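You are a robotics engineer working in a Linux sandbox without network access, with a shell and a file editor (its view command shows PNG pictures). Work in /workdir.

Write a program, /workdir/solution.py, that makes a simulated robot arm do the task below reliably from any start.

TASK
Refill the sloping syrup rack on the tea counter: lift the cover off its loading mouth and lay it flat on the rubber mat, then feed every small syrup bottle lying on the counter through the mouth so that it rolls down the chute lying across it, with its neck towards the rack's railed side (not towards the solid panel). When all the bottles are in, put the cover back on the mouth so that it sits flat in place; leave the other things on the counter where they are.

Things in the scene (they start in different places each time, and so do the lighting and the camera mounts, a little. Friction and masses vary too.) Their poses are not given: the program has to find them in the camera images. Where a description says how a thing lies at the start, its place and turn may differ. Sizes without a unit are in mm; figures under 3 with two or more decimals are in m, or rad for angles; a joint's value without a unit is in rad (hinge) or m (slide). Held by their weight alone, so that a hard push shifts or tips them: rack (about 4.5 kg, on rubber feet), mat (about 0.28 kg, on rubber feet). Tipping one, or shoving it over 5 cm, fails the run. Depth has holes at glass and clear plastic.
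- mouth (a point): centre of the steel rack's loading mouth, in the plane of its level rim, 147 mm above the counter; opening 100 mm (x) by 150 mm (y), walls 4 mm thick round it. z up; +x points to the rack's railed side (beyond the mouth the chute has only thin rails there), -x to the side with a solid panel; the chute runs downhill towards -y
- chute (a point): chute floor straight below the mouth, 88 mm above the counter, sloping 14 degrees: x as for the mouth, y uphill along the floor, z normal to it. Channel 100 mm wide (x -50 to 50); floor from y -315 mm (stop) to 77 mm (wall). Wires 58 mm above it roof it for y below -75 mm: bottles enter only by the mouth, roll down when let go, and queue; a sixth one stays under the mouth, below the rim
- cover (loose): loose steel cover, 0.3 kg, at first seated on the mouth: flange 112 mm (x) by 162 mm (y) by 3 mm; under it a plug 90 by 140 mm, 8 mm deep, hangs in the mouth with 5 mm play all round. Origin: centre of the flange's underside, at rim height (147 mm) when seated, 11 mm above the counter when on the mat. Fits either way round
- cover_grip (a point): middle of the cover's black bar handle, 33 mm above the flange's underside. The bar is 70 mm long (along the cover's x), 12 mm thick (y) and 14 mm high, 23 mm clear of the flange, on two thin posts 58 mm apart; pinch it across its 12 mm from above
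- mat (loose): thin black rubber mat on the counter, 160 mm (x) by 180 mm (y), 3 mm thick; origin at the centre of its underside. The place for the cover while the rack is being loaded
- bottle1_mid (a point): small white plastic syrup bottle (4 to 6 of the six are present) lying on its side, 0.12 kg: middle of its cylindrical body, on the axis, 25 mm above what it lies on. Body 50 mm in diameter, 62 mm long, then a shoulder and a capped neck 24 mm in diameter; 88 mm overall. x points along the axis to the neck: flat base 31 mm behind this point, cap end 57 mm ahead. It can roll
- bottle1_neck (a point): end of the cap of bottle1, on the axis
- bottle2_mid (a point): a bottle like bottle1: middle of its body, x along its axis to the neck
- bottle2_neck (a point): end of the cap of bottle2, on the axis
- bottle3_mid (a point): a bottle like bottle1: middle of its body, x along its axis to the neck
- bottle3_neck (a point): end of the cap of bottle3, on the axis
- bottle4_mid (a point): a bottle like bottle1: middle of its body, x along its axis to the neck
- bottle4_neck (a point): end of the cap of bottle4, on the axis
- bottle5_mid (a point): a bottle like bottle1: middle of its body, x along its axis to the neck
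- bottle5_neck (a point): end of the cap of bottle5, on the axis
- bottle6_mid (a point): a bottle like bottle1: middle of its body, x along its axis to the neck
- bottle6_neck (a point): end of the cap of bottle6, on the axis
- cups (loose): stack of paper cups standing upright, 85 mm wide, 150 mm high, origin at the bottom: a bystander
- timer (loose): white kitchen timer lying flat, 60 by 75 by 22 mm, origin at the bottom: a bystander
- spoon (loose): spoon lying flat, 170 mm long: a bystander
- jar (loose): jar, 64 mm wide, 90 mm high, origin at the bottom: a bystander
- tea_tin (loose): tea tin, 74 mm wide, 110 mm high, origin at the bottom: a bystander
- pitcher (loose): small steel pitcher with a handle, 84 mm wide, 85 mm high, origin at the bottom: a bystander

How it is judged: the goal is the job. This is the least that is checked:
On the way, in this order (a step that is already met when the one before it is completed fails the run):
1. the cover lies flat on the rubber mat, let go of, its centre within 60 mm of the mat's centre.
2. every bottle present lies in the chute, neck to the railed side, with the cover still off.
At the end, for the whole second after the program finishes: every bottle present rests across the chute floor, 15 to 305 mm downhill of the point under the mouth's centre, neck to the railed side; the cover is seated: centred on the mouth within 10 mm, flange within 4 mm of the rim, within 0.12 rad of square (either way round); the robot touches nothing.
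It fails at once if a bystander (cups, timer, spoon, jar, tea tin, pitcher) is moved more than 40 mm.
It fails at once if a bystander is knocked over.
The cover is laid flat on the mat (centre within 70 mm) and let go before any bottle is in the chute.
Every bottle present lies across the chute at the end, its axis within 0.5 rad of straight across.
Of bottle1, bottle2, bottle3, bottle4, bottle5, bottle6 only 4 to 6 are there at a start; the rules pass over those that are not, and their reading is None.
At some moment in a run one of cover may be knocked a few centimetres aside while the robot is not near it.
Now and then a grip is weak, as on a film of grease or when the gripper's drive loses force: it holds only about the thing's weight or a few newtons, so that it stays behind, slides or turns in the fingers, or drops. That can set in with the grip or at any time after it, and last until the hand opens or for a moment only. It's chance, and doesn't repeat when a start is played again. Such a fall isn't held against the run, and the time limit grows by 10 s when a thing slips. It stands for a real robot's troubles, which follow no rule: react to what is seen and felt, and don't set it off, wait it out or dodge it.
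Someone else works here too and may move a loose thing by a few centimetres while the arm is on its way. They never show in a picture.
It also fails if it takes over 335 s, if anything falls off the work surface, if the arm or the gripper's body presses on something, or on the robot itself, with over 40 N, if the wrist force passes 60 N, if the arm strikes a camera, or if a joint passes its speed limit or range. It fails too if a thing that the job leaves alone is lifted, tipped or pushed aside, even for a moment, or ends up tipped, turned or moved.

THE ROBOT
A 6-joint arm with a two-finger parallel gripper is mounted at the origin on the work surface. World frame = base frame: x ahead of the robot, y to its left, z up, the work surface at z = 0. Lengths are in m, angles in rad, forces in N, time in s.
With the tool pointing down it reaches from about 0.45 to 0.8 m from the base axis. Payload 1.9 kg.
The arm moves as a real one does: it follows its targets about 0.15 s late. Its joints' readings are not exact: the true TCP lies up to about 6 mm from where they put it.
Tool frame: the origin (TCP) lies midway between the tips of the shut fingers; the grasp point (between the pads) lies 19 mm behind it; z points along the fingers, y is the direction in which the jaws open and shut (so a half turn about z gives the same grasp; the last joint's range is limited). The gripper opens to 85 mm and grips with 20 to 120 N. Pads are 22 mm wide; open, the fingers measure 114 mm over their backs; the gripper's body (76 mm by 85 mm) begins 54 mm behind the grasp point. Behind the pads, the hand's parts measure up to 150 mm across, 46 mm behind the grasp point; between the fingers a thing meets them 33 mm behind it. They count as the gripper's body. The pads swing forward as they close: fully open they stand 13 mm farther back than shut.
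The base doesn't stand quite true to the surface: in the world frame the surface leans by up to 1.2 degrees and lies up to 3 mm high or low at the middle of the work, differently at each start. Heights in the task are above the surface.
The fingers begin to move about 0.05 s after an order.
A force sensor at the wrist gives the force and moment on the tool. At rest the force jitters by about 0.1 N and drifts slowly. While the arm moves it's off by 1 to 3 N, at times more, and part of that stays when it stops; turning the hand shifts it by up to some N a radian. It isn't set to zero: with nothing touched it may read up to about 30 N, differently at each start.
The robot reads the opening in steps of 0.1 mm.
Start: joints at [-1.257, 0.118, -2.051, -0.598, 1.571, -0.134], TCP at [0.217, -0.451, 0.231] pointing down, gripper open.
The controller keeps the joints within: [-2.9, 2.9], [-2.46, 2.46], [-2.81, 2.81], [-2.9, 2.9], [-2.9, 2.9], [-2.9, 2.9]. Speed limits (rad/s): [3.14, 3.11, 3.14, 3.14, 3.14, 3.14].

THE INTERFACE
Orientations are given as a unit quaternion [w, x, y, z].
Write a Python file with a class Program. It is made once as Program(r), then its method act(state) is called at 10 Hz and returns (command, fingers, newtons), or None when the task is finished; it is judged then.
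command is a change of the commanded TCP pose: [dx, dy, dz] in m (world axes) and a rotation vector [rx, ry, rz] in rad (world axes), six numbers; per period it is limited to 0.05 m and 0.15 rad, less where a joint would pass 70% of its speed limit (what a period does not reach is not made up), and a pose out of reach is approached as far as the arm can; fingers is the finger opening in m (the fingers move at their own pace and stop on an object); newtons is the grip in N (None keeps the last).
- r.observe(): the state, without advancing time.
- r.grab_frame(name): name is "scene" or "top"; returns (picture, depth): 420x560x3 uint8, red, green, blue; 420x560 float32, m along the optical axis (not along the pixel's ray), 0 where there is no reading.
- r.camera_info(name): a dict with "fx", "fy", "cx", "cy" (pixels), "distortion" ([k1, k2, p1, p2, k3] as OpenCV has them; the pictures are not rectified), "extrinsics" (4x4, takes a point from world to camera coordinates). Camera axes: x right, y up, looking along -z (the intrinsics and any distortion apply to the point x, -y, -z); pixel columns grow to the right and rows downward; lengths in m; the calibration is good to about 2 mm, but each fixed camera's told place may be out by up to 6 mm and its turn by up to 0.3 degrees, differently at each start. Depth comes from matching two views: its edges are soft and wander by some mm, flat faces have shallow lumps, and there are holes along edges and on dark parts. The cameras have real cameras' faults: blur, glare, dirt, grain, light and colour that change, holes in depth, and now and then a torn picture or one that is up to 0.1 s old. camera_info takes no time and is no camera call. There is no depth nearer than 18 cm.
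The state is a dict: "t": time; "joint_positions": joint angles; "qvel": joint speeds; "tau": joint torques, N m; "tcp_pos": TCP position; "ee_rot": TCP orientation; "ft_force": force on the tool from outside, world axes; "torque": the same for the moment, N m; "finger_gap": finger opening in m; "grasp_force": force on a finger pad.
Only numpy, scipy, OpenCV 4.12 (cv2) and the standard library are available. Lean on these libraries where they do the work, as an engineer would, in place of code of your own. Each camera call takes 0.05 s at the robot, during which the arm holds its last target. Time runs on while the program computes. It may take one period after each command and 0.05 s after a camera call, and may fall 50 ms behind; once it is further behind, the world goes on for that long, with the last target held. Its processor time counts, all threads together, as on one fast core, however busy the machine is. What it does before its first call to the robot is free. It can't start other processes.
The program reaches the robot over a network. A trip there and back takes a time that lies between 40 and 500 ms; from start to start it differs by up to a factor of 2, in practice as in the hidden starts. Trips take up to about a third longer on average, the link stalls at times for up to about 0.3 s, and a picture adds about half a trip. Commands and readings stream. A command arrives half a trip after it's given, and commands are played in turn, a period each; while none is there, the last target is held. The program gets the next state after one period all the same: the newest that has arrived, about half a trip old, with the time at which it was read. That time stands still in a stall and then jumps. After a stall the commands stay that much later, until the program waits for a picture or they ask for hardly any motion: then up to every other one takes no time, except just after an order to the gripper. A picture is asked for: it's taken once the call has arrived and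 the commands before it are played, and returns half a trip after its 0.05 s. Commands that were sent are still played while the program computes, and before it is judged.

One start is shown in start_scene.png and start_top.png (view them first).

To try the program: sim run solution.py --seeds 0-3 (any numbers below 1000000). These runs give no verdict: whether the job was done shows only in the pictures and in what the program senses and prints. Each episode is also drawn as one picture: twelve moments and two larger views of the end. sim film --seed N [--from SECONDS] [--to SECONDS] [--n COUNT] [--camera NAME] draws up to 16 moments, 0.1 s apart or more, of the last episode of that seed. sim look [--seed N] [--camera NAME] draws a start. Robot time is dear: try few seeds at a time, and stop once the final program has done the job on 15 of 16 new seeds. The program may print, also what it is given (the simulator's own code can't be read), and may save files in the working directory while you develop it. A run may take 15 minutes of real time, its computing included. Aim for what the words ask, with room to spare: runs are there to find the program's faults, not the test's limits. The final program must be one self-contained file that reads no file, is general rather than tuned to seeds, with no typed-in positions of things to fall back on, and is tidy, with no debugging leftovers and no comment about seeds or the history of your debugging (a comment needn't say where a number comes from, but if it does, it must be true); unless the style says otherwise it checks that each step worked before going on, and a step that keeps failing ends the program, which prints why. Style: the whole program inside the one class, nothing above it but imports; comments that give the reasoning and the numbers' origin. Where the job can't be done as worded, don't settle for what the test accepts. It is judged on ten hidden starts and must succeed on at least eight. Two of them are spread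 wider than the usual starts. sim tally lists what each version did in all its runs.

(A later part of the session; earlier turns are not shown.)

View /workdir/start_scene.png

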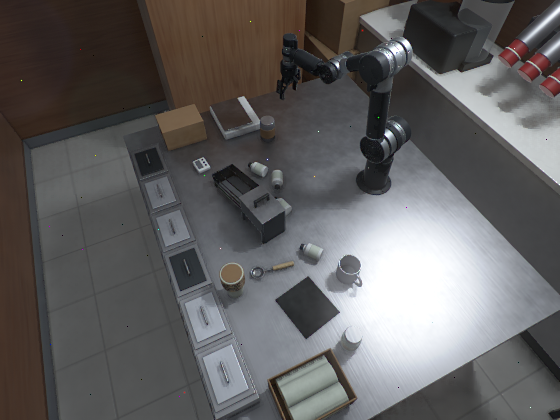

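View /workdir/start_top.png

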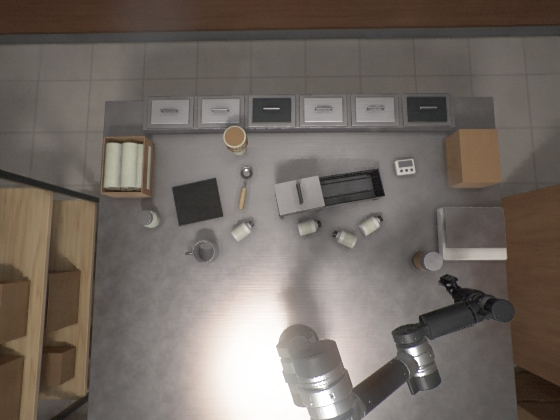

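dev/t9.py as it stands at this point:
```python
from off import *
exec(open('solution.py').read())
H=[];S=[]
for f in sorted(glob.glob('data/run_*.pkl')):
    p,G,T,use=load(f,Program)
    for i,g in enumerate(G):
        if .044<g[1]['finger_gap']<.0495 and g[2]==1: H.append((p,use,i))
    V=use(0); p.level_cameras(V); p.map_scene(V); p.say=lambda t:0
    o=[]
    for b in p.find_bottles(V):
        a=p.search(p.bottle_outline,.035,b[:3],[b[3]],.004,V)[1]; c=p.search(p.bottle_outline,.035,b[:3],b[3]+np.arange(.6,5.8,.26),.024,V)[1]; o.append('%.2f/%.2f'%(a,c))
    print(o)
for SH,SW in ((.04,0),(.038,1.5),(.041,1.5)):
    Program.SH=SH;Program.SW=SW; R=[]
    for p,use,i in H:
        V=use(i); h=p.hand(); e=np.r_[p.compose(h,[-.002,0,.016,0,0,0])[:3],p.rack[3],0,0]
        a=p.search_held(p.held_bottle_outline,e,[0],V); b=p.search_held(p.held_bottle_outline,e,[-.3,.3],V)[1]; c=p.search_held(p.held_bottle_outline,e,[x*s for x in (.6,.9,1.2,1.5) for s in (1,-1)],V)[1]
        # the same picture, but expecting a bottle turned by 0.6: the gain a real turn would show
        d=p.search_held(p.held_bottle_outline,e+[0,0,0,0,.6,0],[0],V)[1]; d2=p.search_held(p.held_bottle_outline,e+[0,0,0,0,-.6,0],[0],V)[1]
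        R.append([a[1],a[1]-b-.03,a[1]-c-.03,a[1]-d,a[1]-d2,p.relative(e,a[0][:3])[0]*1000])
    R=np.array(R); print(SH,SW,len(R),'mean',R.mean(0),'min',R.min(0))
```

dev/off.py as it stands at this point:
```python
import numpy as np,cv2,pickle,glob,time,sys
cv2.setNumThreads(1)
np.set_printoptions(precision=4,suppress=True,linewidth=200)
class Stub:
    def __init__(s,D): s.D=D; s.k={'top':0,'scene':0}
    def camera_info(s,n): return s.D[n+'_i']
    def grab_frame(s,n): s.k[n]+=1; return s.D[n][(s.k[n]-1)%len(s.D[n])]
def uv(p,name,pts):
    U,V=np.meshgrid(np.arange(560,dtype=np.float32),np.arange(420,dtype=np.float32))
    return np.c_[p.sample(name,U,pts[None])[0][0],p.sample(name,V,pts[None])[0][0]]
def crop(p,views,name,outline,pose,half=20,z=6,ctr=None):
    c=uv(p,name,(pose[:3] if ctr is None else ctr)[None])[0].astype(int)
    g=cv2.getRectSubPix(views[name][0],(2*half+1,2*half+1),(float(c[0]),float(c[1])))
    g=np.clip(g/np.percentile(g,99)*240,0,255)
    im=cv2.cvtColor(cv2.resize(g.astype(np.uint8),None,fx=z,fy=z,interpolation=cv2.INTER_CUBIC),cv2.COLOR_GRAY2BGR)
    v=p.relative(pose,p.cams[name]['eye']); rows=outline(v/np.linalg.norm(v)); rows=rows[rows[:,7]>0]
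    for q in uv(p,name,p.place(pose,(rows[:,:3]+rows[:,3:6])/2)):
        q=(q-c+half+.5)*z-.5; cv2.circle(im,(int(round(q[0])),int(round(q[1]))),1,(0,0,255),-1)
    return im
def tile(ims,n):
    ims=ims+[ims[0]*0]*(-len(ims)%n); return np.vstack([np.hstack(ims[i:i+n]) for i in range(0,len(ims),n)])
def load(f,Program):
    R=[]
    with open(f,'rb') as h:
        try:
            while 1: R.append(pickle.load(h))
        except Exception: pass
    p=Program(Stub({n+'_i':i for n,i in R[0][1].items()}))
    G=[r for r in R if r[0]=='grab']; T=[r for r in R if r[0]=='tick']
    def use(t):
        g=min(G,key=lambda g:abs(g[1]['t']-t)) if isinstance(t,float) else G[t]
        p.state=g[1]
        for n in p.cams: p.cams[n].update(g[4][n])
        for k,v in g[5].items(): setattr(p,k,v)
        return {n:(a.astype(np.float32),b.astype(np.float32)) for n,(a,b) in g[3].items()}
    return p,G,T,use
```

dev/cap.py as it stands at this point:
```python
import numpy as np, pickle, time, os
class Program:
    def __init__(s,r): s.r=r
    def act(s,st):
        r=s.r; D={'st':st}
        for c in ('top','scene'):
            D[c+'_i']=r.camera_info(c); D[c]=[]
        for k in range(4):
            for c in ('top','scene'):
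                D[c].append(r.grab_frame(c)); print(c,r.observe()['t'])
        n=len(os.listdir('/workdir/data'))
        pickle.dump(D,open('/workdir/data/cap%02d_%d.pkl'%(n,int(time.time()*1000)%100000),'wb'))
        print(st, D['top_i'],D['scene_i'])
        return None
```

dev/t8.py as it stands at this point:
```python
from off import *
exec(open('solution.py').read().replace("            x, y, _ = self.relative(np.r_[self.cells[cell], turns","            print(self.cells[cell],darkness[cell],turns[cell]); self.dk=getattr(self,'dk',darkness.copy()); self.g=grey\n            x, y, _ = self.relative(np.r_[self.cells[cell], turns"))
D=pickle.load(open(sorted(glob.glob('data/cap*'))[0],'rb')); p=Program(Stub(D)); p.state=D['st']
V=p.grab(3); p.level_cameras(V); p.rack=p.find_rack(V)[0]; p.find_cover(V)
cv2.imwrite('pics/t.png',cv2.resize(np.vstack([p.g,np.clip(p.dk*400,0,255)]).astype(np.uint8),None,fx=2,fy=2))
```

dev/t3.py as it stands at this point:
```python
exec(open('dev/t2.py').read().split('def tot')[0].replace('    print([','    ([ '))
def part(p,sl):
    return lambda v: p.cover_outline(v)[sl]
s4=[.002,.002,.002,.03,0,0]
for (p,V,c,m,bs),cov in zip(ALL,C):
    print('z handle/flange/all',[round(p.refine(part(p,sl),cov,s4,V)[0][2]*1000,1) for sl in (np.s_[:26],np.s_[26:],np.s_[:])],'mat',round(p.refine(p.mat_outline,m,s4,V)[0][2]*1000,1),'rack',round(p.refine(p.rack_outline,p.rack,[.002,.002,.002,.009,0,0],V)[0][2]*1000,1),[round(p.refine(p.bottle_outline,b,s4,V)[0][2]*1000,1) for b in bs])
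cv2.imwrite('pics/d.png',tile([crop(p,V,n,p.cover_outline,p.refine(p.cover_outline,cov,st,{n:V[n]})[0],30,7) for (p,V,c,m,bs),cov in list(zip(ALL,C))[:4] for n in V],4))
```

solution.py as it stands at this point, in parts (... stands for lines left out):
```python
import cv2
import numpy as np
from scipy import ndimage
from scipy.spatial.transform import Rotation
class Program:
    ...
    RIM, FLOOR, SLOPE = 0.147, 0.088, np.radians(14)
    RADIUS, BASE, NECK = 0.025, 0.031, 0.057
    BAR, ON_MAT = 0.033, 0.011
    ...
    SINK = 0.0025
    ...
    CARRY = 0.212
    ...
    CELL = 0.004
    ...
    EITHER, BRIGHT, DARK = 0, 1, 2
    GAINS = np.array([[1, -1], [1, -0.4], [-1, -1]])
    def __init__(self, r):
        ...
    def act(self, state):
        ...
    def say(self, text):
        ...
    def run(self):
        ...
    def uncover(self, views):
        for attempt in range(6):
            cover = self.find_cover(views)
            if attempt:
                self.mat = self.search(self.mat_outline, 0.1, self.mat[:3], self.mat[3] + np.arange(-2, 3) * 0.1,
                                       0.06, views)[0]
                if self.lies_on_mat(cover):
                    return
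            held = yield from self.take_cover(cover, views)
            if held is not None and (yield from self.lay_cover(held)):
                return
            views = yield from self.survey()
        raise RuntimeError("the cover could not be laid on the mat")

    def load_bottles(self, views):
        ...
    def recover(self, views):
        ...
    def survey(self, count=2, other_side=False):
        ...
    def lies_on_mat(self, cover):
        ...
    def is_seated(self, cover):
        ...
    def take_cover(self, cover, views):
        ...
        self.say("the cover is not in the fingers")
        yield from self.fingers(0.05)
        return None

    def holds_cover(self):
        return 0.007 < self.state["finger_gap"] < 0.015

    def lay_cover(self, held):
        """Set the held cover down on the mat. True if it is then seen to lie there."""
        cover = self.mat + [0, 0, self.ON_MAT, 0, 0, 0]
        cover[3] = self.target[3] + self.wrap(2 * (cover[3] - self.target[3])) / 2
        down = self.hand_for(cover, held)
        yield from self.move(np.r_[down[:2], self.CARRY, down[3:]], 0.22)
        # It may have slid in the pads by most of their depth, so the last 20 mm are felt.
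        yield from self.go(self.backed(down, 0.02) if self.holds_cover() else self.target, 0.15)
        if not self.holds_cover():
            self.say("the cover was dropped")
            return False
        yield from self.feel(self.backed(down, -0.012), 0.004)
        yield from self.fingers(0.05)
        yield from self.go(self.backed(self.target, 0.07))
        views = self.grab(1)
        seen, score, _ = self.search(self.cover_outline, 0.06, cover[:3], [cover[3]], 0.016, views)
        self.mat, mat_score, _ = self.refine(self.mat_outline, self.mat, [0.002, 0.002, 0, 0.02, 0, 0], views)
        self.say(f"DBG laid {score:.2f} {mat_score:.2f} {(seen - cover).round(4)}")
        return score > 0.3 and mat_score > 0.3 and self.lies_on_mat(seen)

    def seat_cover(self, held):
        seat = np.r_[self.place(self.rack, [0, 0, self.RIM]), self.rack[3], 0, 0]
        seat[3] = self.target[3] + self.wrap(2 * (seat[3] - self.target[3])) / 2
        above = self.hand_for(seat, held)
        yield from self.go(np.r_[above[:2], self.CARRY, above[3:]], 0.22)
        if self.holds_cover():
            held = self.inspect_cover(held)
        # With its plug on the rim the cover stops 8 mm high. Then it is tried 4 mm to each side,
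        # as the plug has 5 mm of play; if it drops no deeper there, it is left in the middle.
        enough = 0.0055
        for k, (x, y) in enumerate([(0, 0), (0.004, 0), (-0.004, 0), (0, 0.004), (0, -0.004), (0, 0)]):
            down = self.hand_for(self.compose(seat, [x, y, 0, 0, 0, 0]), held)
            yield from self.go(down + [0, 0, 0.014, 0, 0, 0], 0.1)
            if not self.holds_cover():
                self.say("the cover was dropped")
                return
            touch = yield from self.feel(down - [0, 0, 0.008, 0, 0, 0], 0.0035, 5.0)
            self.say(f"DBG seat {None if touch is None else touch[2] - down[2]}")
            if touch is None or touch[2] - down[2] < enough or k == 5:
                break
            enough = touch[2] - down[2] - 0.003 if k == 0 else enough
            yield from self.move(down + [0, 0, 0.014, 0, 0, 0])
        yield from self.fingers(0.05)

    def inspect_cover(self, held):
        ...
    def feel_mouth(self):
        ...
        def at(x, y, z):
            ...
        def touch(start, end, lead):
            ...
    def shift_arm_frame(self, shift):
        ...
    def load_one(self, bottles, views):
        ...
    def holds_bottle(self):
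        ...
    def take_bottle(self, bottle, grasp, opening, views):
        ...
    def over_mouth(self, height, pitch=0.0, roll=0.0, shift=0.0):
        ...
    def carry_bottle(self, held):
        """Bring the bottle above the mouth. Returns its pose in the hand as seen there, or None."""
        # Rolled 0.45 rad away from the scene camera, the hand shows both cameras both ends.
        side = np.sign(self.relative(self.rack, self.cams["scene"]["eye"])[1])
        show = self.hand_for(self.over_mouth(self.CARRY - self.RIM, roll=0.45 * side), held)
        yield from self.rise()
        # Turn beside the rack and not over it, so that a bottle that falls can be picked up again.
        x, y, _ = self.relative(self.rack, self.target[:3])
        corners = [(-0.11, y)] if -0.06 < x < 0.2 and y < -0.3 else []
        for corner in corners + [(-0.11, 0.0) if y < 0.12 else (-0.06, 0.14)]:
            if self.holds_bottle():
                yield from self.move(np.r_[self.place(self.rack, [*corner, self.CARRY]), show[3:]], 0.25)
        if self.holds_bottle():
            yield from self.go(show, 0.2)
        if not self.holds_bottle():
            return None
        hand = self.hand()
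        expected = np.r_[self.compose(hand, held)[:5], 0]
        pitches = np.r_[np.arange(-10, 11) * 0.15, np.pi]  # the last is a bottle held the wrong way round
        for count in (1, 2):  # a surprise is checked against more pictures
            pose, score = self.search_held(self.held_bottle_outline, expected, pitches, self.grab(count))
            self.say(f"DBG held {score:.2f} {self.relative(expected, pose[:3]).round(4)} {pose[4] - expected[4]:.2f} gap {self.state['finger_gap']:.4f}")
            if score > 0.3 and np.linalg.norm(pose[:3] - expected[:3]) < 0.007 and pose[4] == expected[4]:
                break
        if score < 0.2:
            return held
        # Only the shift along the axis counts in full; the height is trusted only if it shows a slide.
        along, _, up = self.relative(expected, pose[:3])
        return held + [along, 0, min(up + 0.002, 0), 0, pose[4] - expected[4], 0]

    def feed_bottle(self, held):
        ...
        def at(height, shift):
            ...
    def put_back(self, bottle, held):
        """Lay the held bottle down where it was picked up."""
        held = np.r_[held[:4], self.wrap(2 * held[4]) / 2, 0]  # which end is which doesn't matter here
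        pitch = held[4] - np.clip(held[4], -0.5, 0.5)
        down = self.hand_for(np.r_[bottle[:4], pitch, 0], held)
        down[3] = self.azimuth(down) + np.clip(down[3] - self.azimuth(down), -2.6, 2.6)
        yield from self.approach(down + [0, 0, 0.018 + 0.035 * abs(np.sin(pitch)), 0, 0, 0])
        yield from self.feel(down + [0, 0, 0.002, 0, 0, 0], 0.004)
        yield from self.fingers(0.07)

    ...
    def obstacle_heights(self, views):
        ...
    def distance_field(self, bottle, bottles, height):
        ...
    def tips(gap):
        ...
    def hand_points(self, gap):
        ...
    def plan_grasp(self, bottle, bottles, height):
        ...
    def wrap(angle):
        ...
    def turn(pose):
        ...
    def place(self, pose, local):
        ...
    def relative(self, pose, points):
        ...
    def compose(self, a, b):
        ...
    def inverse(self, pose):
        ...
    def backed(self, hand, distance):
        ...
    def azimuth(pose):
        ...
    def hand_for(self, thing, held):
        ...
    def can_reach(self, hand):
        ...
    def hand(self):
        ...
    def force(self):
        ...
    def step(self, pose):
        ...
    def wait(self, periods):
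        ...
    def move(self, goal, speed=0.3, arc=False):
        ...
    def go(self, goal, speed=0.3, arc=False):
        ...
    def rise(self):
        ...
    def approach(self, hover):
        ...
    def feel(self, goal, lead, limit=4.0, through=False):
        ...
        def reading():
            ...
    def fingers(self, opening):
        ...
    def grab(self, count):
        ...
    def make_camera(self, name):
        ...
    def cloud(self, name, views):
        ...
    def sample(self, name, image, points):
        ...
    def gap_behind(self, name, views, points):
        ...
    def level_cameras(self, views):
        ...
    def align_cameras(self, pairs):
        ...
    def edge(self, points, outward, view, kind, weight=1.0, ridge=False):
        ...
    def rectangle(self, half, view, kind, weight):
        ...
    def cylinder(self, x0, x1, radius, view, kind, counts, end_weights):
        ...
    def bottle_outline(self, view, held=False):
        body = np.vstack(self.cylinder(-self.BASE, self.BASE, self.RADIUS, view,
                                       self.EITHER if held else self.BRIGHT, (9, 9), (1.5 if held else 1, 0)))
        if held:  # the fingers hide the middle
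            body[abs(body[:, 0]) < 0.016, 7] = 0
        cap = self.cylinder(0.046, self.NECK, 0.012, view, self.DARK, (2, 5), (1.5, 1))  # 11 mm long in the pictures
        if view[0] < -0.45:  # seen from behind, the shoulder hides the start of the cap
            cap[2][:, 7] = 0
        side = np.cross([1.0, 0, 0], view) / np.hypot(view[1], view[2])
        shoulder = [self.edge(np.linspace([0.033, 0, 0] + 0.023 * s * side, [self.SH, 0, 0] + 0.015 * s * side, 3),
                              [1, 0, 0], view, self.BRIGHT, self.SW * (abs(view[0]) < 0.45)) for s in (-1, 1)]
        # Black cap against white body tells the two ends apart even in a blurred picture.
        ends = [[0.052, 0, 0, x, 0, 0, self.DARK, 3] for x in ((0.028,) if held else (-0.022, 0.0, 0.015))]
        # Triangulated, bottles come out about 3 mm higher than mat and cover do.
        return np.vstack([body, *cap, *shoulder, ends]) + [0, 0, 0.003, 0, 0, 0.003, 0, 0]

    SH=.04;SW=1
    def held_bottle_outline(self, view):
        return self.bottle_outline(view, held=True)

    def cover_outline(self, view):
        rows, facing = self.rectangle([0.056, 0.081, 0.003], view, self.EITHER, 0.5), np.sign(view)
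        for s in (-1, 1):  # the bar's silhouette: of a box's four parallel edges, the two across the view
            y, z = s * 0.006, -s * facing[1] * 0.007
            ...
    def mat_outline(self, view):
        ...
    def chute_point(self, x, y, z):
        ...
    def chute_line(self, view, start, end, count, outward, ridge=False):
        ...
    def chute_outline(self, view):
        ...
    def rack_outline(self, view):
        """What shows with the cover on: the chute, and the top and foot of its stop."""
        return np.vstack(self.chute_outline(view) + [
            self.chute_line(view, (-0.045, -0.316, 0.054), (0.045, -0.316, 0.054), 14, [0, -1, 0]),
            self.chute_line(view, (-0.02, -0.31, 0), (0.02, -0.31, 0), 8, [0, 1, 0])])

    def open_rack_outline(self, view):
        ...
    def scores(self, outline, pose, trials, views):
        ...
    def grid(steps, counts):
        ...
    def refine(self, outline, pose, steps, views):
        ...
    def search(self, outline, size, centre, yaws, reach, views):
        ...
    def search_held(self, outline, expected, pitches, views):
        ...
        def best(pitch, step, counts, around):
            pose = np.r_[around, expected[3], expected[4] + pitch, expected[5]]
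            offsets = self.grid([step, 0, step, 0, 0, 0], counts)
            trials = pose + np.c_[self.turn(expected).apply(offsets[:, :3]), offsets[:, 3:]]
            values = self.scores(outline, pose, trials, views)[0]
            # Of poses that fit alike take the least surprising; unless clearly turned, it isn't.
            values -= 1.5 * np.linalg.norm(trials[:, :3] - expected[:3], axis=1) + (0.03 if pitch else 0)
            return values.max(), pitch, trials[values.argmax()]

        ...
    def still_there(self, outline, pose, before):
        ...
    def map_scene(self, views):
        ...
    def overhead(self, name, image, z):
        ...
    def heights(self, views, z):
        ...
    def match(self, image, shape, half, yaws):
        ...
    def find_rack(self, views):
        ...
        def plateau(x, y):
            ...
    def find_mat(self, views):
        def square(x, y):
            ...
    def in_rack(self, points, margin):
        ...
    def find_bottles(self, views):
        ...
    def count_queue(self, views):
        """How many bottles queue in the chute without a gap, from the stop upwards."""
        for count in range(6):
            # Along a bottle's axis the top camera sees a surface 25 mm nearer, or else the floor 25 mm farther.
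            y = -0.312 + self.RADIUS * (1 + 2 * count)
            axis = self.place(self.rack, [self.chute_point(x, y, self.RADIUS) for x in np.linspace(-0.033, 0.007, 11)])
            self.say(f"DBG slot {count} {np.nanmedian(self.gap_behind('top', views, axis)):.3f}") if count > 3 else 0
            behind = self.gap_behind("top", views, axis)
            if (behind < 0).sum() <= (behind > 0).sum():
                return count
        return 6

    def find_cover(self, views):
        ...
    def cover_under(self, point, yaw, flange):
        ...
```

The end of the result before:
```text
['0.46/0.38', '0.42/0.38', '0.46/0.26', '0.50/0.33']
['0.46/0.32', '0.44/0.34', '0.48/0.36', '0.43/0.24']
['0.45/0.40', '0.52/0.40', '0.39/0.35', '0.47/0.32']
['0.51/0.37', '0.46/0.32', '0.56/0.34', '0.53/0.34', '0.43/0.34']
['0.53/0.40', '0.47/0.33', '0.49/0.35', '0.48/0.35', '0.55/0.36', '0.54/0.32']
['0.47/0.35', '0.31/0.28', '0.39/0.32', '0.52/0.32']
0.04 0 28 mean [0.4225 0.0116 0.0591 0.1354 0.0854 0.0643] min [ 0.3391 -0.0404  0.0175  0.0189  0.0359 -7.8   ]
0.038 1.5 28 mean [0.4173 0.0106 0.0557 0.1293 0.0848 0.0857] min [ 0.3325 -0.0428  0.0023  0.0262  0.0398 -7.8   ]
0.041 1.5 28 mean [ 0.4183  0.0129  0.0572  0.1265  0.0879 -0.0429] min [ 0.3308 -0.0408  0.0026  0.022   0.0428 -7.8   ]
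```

```bash
cd /workdir; python3 - <<'E'
s=open('solution.py').read()
a=s.index("        side = np.cross([1.0, 0, 0], view) / np.hypot");b=s.index("        # Black cap against")
s=s[:a]+s[b:]
s=s.replace("*shoulder, ","").replace("    SH=.04;SW=1\n","")
open('solution.py','w').write(s)
E
cat > dev/t9.py <<'E'
from off import *
exec(open('solution.py').read())
for f in sorted(glob.glob('data/cap*')):
    D=pickle.load(open(f,'rb')); p=Program(Stub(D)); p.state=D['st']; p.say=lambda t:0
    V=p.grab(2); p.level_cameras(V); p.map_scene(V)
    o=[]
    for b in p.find_bottles(V):
        a=p.search(p.bottle_outline,.035,b[:3],[b[3]],.004,V)[1]; c=p.search(p.bottle_outline,.035,b[:3],b[3]+np.arange(1.3,5.1,.26),.024,V)[1]; o.append('%.2f/%.2f'%(a,c))
    print(o)
E
OMP_NUM_THREADS=1 python3 dev/t9.py | grep -v DBG
```

```text
['0.51/0.37', '0.55/0.33', '0.52/0.33', '0.46/0.30', '0.43/0.26']
['0.50/0.36', '0.48/0.34', '0.55/0.41', '0.50/0.35', '0.55/0.32', '0.56/0.36']
['0.32/0.21', '0.47/0.35', '0.39/0.20', '0.51/0.33']
['0.47/0.33', '0.47/0.35', '0.44/0.34', '0.42/0.24']
['0.47/0.30', '0.47/0.26', '0.43/0.27', '0.51/0.33']
['0.52/0.35', '0.52/0.36', '0.52/0.40', '0.56/0.38', '0.50/0.43', '0.48/0.35']
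['0.40/0.22', '0.47/0.26', '0.47/0.27', '0.41/0.19', '0.47/0.25', '0.47/0.27']
['0.46/0.29', '0.53/0.40', '0.40/0.24', '0.47/0.33']
```

```bash
cd /workdir; python3 - <<'E'
s=open('solution.py').read()
def rep(a,b):
    global s
    assert s.count(a)==1,(a,s.count(a)); s=s.replace(a,b)
rep("        pitches = np.r_[np.arange(-10, 11) * 0.15, np.pi]  # the last is a bottle held the wrong way round\n","        pitches = [k * 0.15 for k in range(-10, 11) if abs(k) != 1]  # under 0.3 rad a turn can't be told from a slide\n")
rep("        held = np.r_[held[:4], self.wrap(2 * held[4]) / 2, 0]  # which end is which doesn't matter here\n","")
rep("(0.03 if pitch else 0)","(0.04 if pitch else 0)")
rep("-0.316, 0.054), (0.045, -0.316","-0.313, 0.054), (0.045, -0.313"); rep("(-0.02, -0.31, 0), (0.02, -0.31, 0)","(-0.02, -0.307, 0), (0.02, -0.307, 0)")
rep("y = -0.312 + self.RADIUS","y = -0.31 + self.RADIUS")
a=s.index('    def lay_cover(');b=s.index('    def seat_cover')
s=s[:a]+'''    def lay_cover(self, held):
        """Set the held cover down on the mat. True if it is then seen to lie there."""
        def on_mat():
            return np.r_[self.mat[:2], self.ON_MAT, self.target[3] + self.wrap(2 * (self.mat[3] - self.target[3])) / 2, 0, 0]

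        down = self.hand_for(on_mat(), held)
        yield from self.go(np.r_[down[:2], self.CARRY, down[3:]], 0.22)
        if self.holds_cover():
            self.follow_mat(self.grab(1))
            down = self.hand_for(on_mat(), held)
            # It may have slid in the pads by most of their depth, so the last 20 mm are felt.
            yield from self.go(self.backed(down, 0.02), 0.15)
        if not self.holds_cover():
            self.say("the cover was dropped")
            return False
        yield from self.feel(self.backed(down, -0.012), 0.004)
        yield from self.fingers(0.05)
        yield from self.go(self.backed(self.target, 0.07))
        views, cover = self.grab(1), on_mat()
        cover, score, _ = self.search(self.cover_outline, 0.06, cover[:3], [cover[3]], 0.016, views)
        self.follow_mat(views)
        self.say(f"DBG laid {score:.2f} {(cover - on_mat()).round(4)}")
        return score > 0.3 and self.lies_on_mat(cover)

    def follow_mat(self, views):
        """Someone may have moved the mat by a few centimetres."""
        mat, score, _ = self.search(self.mat_outline, 0.1, self.mat[:3], self.mat[3] + np.arange(-3, 4) * 0.08, 0.06, views)
        self.say(f"DBG mat {score:.2f} {(mat - self.mat).round(3)}")
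        if score > 0.25:
            self.mat = mat

'''+s[b:]
rep('''                self.mat = self.search(self.mat_outline, 0.1, self.mat[:3], self.mat[3] + np.arange(-2, 3) * 0.1,
                                       0.06, views)[0]
''','''                self.follow_mat(views)
''')
open('solution.py','w').write(s)
w=open('dev/wrap.txt').read()
w=w.replace("        _pk.dump(('grab'","        if self.fh.tell() > 3e7: self.fh = open(self.fh.name + '+', 'wb')\n        _pk.dump(('grab'").replace("b.astype(np.float16) if count == 1 else b","b.astype(np.float16)")
open('dev/wrap.txt','w').write(w)
o=open('dev/off.py').read().replace("    with open(f,'rb') as h:\n        try:","    for ff in sorted(glob.glob(f+'*')):\n      with open(ff,'rb') as h:\n        try:")
open('dev/off.py','w').write(o)
c=open('dev/cap.py').read().replace("range(4)","range(3)").replace("; print(c,r.observe()['t'])","").replace("print(st, D['top_i'],D['scene_i'])","print(abs(int(st['ft_force'][0]*1e3)))").replace("'/workdir/data/cap%02d_%d.pkl'%(n,int(time.time()*1000)%100000)","'/workdir/data/cap_%d.pkl'%abs(int(st['ft_force'][0]*1e3))")
open('dev/cap.py','w').write(c)
E
sim run dev/cap.py --seeds 100-131 | grep -v "peaks\|printed" | paste - - | sed 's/: ran.*)//' > dev/capmap.txt
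cat > dev/t10.py <<'E'
from off import *
exec(open('solution.py').read())
M={l.split()[2]:l.split()[1] for l in open('dev/capmap.txt') if l.startswith('seed')}
def one(k):
    D=pickle.load(open('data/cap_%s.pkl'%k,'rb')); p=Program(Stub(D)); p.state=D['st']; log=[]; p.say=log.append
    V=p.grab(3); p.level_cameras(V)
    try:
        p.map_scene(V); c=p.find_cover(V)
    except RuntimeError as e: return M[k]+str(e),np.zeros((300,480,3),np.uint8)
    V=p.grab(2); bs=p.find_bottles(V); H=p.obstacle_heights(V)
    rooms=[round(p.plan_grasp(b,[b],H if 0 else H*0)[0]*1000) for b in bs]; r2=[round(p.plan_grasp(b,bs,H)[0]*1000) for b in bs]
    im=cv2.resize(D['top'][0][0][100:300,130:450,::-1],None,fx=1.5,fy=1.5,interpolation=cv2.INTER_CUBIC)
    def dr(o,pose,col):
        v=p.relative(pose,p.cams['top']['eye']); rows=o(v/np.linalg.norm(v)); rows=rows[rows[:,7]>0]
        for q in uv(p,'top',p.place(pose,(rows[:,:3]+rows[:,3:6])/2)):
            q=((q-[130,100]+.5)*1.5-.5).round().astype(int)
            if 0<=q[0]<480 and 0<=q[1]<300: im[q[1],q[0]]=col
    dr(p.rack_outline,p.rack,(0,255,255)); dr(p.mat_outline,p.mat,(0,255,0)); dr(p.cover_outline,c,(255,0,0))
    for b in bs: dr(p.bottle_outline,b,(0,0,255))
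    cv2.putText(im,M[k],(5,20),0,.6,(0,255,255),2)
    sc=min(p.scores(p.bottle_outline,b,b[None],V)[0][0] for b in bs)
    return '%s rack %s cov %s n=%d q=%d min %.2f room %s rackonly %s %s'%(M[k],p.rack[[0,1,3]].round(2),(p.relative(p.rack,c[:3])*1000).round(0),len(bs),p.count_queue(V),sc,r2,rooms,log[-1].split('[')[-1]),im
from multiprocessing import Pool
R=Pool(4).map(one,list(M))
for r in R: print(r[0])
cv2.imwrite('pics/t.png',tile([r[1] for r in R[:16]],4)); cv2.imwrite('pics/d.png',tile([r[1] for r in R[16:]],4))
E
OMP_NUM_THREADS=1 python3 dev/t10.py
```

View /workdir/pics/t.png

View /workdir/pics/d.png

```text
100 rack [ 0.64  0.04 -0.03] cov [  3.   1. 146.] n=6 q=0 min 0.39 room [12, 12, 12, 10, 12, 10] rackonly [12, 12, 12, 12, 12, 12] 0.41, 0.19, 0.24]
101 rack [0.56 0.09 0.16] cov [ -1.   4. 149.] n=4 q=0 min 0.35 room [12, 12, 12, 12] rackonly [12, 12, 12, 12] 0.49]
102 rack [0.7  0.05 0.07] cov [  3.   2. 150.] n=4 q=0 min 0.32 room [12, 12, 12, 12] rackonly [12, 12, 12, 12] 0.46, 0.13]
103 rack [0.66 0.08 0.26] cov [  3.  -0. 146.] n=4 q=0 min 0.44 room [12, 12, 12, 11] rackonly [12, 12, 12, 11] 0.45, 0.16]
104 rack [ 0.6   0.01 -0.  ] cov [ -1.   3. 148.] n=6 q=0 min 0.31 room [12, 11, 12, 11, 12, 12] rackonly [12, 12, 12, 11, 12, 12] 0.53]
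105 rack [ 0.67 -0.02  0.13] cov [ -0.   2. 148.] n=5 q=0 min 0.43 room [12, 11, 12, 12, 12] rackonly [12, 12, 12, 12, 12] 0.44]
106 rack [ 0.66 -0.09  0.12] cov [  2.  -2. 148.] n=4 q=0 min 0.41 room [11, 12, 11, 11] rackonly [11, 12, 11, 12] 0.35, 0.22]
107 rack [ 0.61 -0.06  0.21] cov [  1.  -1. 147.] n=6 q=0 min 0.40 room [12, 12, 10, 12, 11, 12] rackonly [12, 12, 12, 12, 12, 12] 0.43, 0.22]
108 rack [0.69 0.04 0.07] cov [ -1.   1. 147.] n=5 q=0 min 0.37 room [11, 12, 11, 12, 12] rackonly [12, 12, 11, 12, 12] 0.46, 0.13, 0.1]
109 rack [0.56 0.08 0.07] cov [  1.   3. 150.] n=4 q=0 min 0.27 room [11, 12, 12, 3] rackonly [12, 12, 12, 3] 0.45, 0.21]
110 rack [ 0.55 -0.04  0.13] cov [  1.   5. 152.] n=5 q=0 min 0.26 room [11, 12, 12, 7, 11] rackonly [11, 12, 12, 12, 12] 0.43]
111 rack [ 0.6  -0.03  0.21] cov [  7.   3. 152.] n=4 q=0 min 0.28 room [10, 12, 12, 12] rackonly [12, 12, 12, 12] 0.53]
112 rack [ 0.58 -0.05 -0.04] cov [ -1.   2. 147.] n=6 q=0 min 0.49 room [8, 12, 12, 11, 12, 12] rackonly [12, 12, 12, 12, 12, 12] 0.4, 0.21]
113 rack [0.63 0.03 0.18] cov [  2.   5. 148.] n=4 q=0 min 0.46 room [11, 12, 12, 12] rackonly [11, 12, 12, 12] 0.42, 0.22]
114 rack [ 0.66 -0.1   0.2 ] cov [  0.   1. 146.] n=6 q=0 min 0.42 room [12, 12, 12, 12, 12, 11] rackonly [12, 12, 12, 12, 12, 12] 0.42]
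115 rack [ 0.6  -0.1   0.23] cov [ -3.   1. 148.] n=6 q=0 min 0.40 room [11, 12, 12, 12, 12, 12] rackonly [11, 12, 12, 12, 12, 12] 0.41]
116 rack [0.57 0.14 0.28] cov [  0.   2. 146.] n=5 q=0 min 0.39 room [12, 12, 12, 12, 12] rackonly [12, 12, 12, 12, 12] 0.43]
117 rack [0.7  0.02 0.06] cov [ -1.   1. 149.] n=4 q=0 min 0.33 room [12, 12, 12, 12] rackonly [12, 12, 12, 12] 0.56, 0.26]
118 rack [0.7  0.01 0.03] cov [  1.  -1. 148.] n=4 q=0 min 0.36 room [8, 12, 10, 12] rackonly [12, 12, 12, 12] 0.4, 0.18]
119 rack [0.61 0.13 0.  ] cov [  2.   3. 147.] n=4 q=0 min 0.34 room [12, 12, 12, 12] rackonly [12, 12, 12, 12] 0.45, 0.21]
120 rack [ 0.59 -0.01  0.18] cov [  1.   3. 149.] n=5 q=0 min 0.38 room [12, 10, 12, 12, 11] rackonly [12, 12, 12, 12, 12] 0.5, 0.24]
121 rack [0.63 0.07 0.16] cov [  1.   4. 146.] n=6 q=0 min 0.44 room [12, 12, 12, 12, 11, 12] rackonly [12, 12, 12, 12, 12, 12] 0.44]
122 rack [ 0.7  -0.07  0.02] cov [  0.  -2. 145.] n=5 q=0 min 0.44 room [11, 12, 12, 8, 12] rackonly [12, 12, 12, 11, 12] 0.43]
123 rack [ 0.7  -0.13  0.01] cov [ -1.   4. 149.] n=5 q=0 min 0.38 room [12, 12, 12, 11, 11] rackonly [12, 12, 12, 12, 12] 0.17, 0.31, 0.14]
124 rack [0.57 0.03 0.21] cov [  0.   4. 148.] n=5 q=0 min 0.33 room [12, 12, 12, 12, 12] rackonly [12, 12, 12, 12, 12] 0.46, 0.21]
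125 rack [ 0.66 -0.1   0.02] cov [  0.   3. 150.] n=6 q=0 min 0.33 room [12, 12, 12, 12, 12, 12] rackonly [12, 12, 12, 12, 12, 12] 0.4]
126 rack [0.57 0.08 0.3 ] cov [ -1.   0. 146.] n=6 q=0 min 0.45 room [12, 12, 12, 10, 12, 10] rackonly [12, 12, 12, 10, 12, 11] 0.44]
127 rack [0.64 0.06 0.28] cov [  2.   3. 147.] n=4 q=0 min 0.36 room [12, 12, 12, 12] rackonly [12, 12, 12, 12] 0.38]
128 rack [ 0.68 -0.01  0.11] cov [  0.   3. 149.] n=4 q=0 min 0.36 room [12, 12, 12, 11] rackonly [12, 12, 12, 12] 0.37]
129 rack [ 0.63 -0.02  0.27] cov [  2.   6. 151.] n=4 q=0 min 0.34 room [11, 12, 12, 12] rackonly [11, 12, 12, 12] 0.49]
130 rack [ 0.6  -0.14  0.09] cov [  1.   2. 149.] n=4 q=0 min 0.45 room [12, 11, 11, 12] rackonly [12, 12, 11, 12] 0.35]
131 rack [ 0.7  -0.1   0.03] cov [  2.   5. 150.] n=4 q=0 min 0.40 room [12, 12, 12, 12] rackonly [12, 12, 12, 12] 0.45]
```

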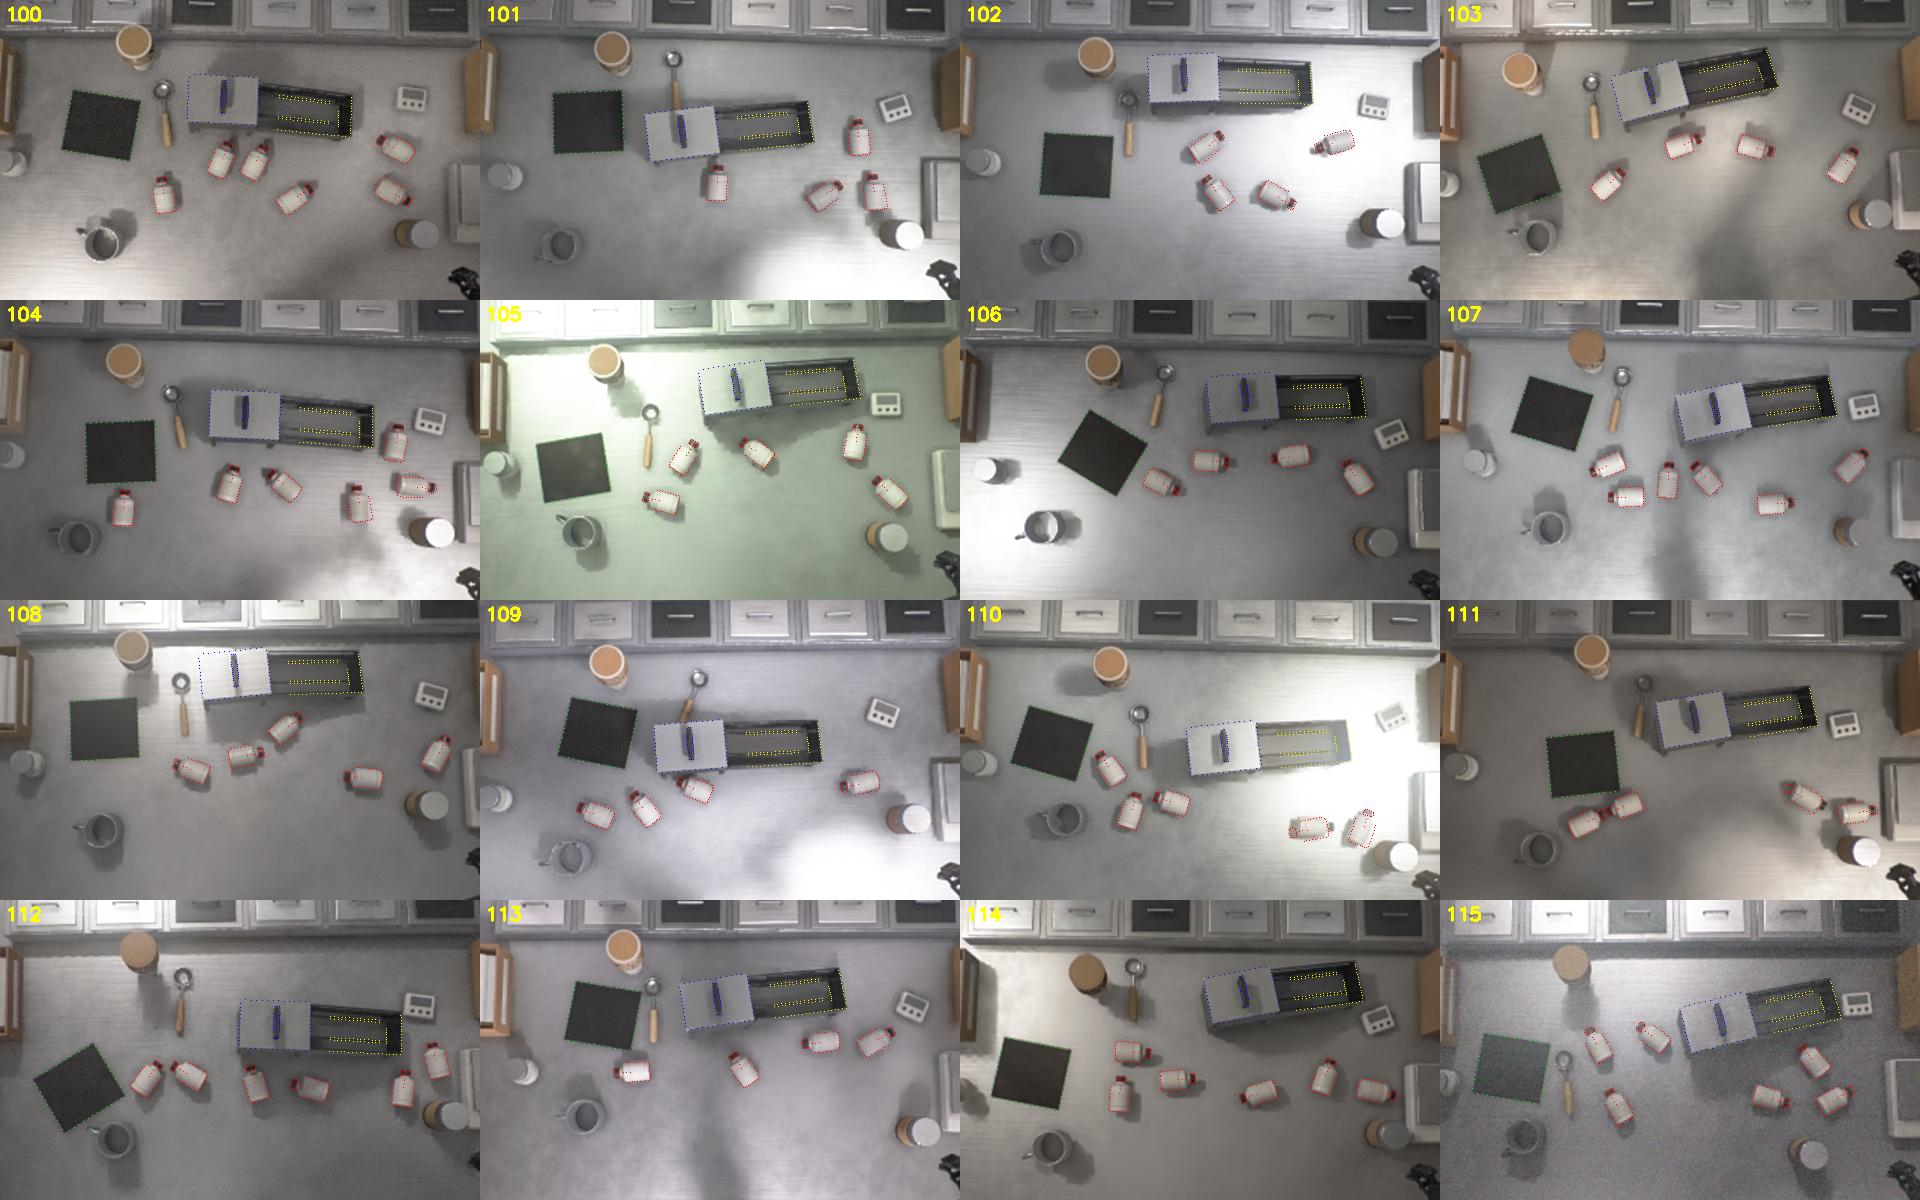

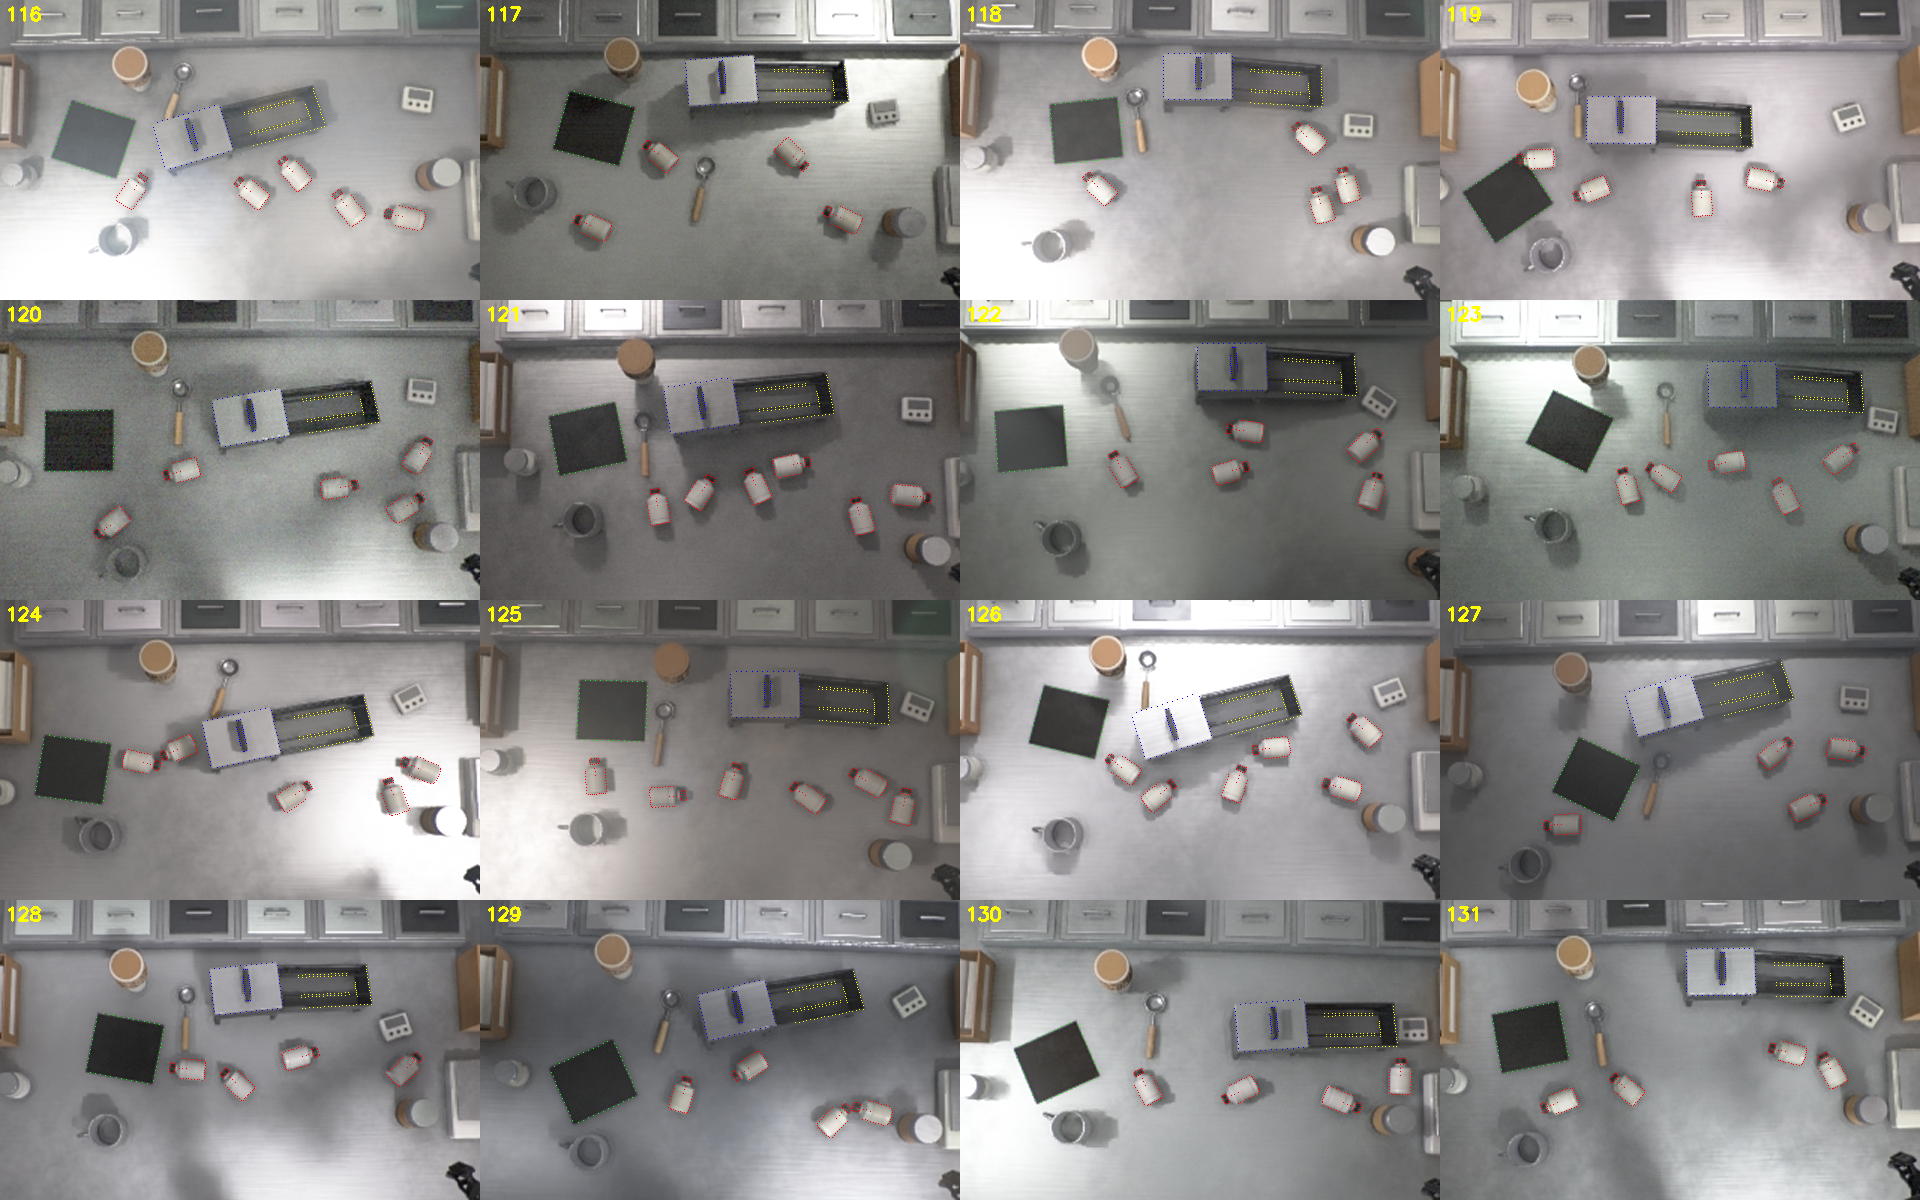

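```bash
cd /workdir; cat > dev/t11.py <<'E'
from off import *
exec(open('solution.py').read())
M={l.split()[2]:l.split()[1] for l in open('dev/capmap.txt') if l.startswith('seed')}
def one(k):
    D=pickle.load(open('data/cap_%s.pkl'%k,'rb')); p=Program(Stub(D)); p.state=D['st']; log=[]; p.say=log.append
    V=p.grab(3); p.level_cameras(V); p.map_scene(V); V=p.grab(2); R=[]; c=p.find_cover(V)
    st=[.002,.002,0,.03,0,0]
    d=lambda o,b:((p.refine(o,b,st,{'scene':V['scene']})[0]-p.refine(o,b,st,{'top':V['top']})[0])[:2]*1000).round(1)
    c[2]=.1445; ds=[d(p.cover_outline,c),d(p.mat_outline,p.mat)]
    for b in p.find_bottles(V):
        a=p.scores(p.bottle_outline,b,b[None],V)[0][0]; c=p.search(p.bottle_outline,.035,b[:3],b[3]+np.arange(1.3,5.1,.26),.024,V)[1]
        im=np.hstack([crop(p,V,n,p.bottle_outline,b,20,4) for n in V]); cv2.putText(im,'%s %.2f %.2f'%(M[k],a,c),(2,12),0,.45,(0,255,0),1); ds.append(d(p.bottle_outline,b))
        R.append((a-c,a,im))
    return R,M[k],np.array(ds)
from multiprocessing import Pool
R=Pool(4).map(one,list(M))
for r in R:
    if abs(r[2]).max()>3.5: print(r[1],r[2].tolist())
A=sorted([x for r in R for x in r[0]],key=lambda x:x[0]); print(np.array([x[0] for x in A[:20]]).round(2),min(x[1] for x in A),len(A))
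cv2.imwrite('pics/t.png',tile([x[2] for x in A[:20]],5))
E
OMP_NUM_THREADS=1 python3 dev/t11.py
```

View /workdir/pics/t.png

```text
100 [[0.7, 0.2], [-0.3, -0.3], [0.5, 0.0], [-0.7, 0.3], [0.5, 1.0], [-3.5, -1.8], [-5.5, -5.2], [-3.0, -1.0]]
102 [[0.0, -2.3], [-0.8, -2.7], [1.7, 1.5], [0.5, 0.5], [-6.7, 1.0], [-5.5, -2.3]]
104 [[0.5, -1.5], [-1.0, -1.0], [0.7, 0.5], [-0.2, -2.5], [-0.2, -3.5], [-5.7, 5.3], [-1.0, 3.5], [3.0, -1.5]]
105 [[1.0, -1.0], [-0.5, -1.3], [-0.8, -0.8], [-0.7, 0.0], [-3.8, -1.0], [-0.5, -0.5], [-1.0, -0.3]]
106 [[-0.3, -0.5], [-0.0, -0.2], [-1.8, -2.7], [-1.0, -3.7], [-3.0, -0.2], [-2.3, 0.3]]
108 [[0.5, 0.0], [-0.5, 0.0], [-2.2, 1.3], [0.2, 0.0], [-2.0, -1.0], [-0.3, 0.8], [-2.5, -4.5]]
109 [[-0.5, -3.0], [-0.5, -1.7], [0.0, -1.3], [-1.7, -0.2], [-1.2, -2.2], [5.0, 10.0]]
110 [[0.5, -4.5], [0.8, -0.7], [-3.0, -1.3], [-1.5, 0.0], [-0.8, -2.0], [-2.8, -1.2], [-2.0, 1.5]]
111 [[-1.0, -3.5], [-0.0, -1.2], [-5.8, -9.5], [0.0, 6.3], [-1.0, 1.2], [0.0, 1.5]]
112 [[-8.5, 8.3], [-0.3, -0.5], [0.0, -0.5], [-1.3, -0.3], [0.5, 0.2], [-2.7, -1.2], [0.0, -0.5], [0.2, 1.0]]
114 [[1.2, 0.3], [-1.0, -0.2], [3.0, -2.3], [-1.2, 1.5], [2.0, -1.7], [-2.5, 4.3], [-2.0, 1.3], [0.5, -3.0]]
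115 [[0.0, -0.7], [0.0, 0.3], [1.0, -1.2], [-1.5, -3.5], [-1.0, -1.5], [-0.5, 0.5], [-0.3, 1.2], [-0.5, -5.0]]
117 [[1.0, -1.8], [0.0, -1.0], [-0.2, -1.5], [-9.2, 2.0], [-0.8, -1.2], [0.8, -1.5]]
119 [[-0.2, 0.5], [0.5, -0.5], [0.5, -0.5], [-1.0, 3.7], [-0.2, 0.0], [-5.0, 2.5]]
121 [[0.5, 0.5], [-0.3, -1.8], [0.5, -3.0], [-1.7, -0.5], [-3.8, -2.0], [-2.5, -0.5], [0.0, -1.5], [0.5, -0.7]]
125 [[0.2, -2.0], [-0.7, -1.0], [2.0, -3.2], [0.0, -5.3], [-3.0, -1.5], [-0.7, -0.5], [-1.8, 0.3], [-4.5, -2.0]]
127 [[0.7, 0.2], [-1.0, -1.5], [-3.5, -1.5], [-0.2, -4.5], [-2.3, 0.2], [-1.2, -0.3]]
130 [[0.0, -2.0], [-0.3, -1.0], [-2.0, 1.3], [-4.0, 2.3], [-3.2, -1.2], [-1.0, -5.5]]
[-0.02  0.02  0.02  0.04  0.06  0.06  0.06  0.06  0.07  0.07  0.07  0.07  0.08  0.08  0.09  0.09  0.09  0.09  0.09  0.09] 0.261884894345093 154
```

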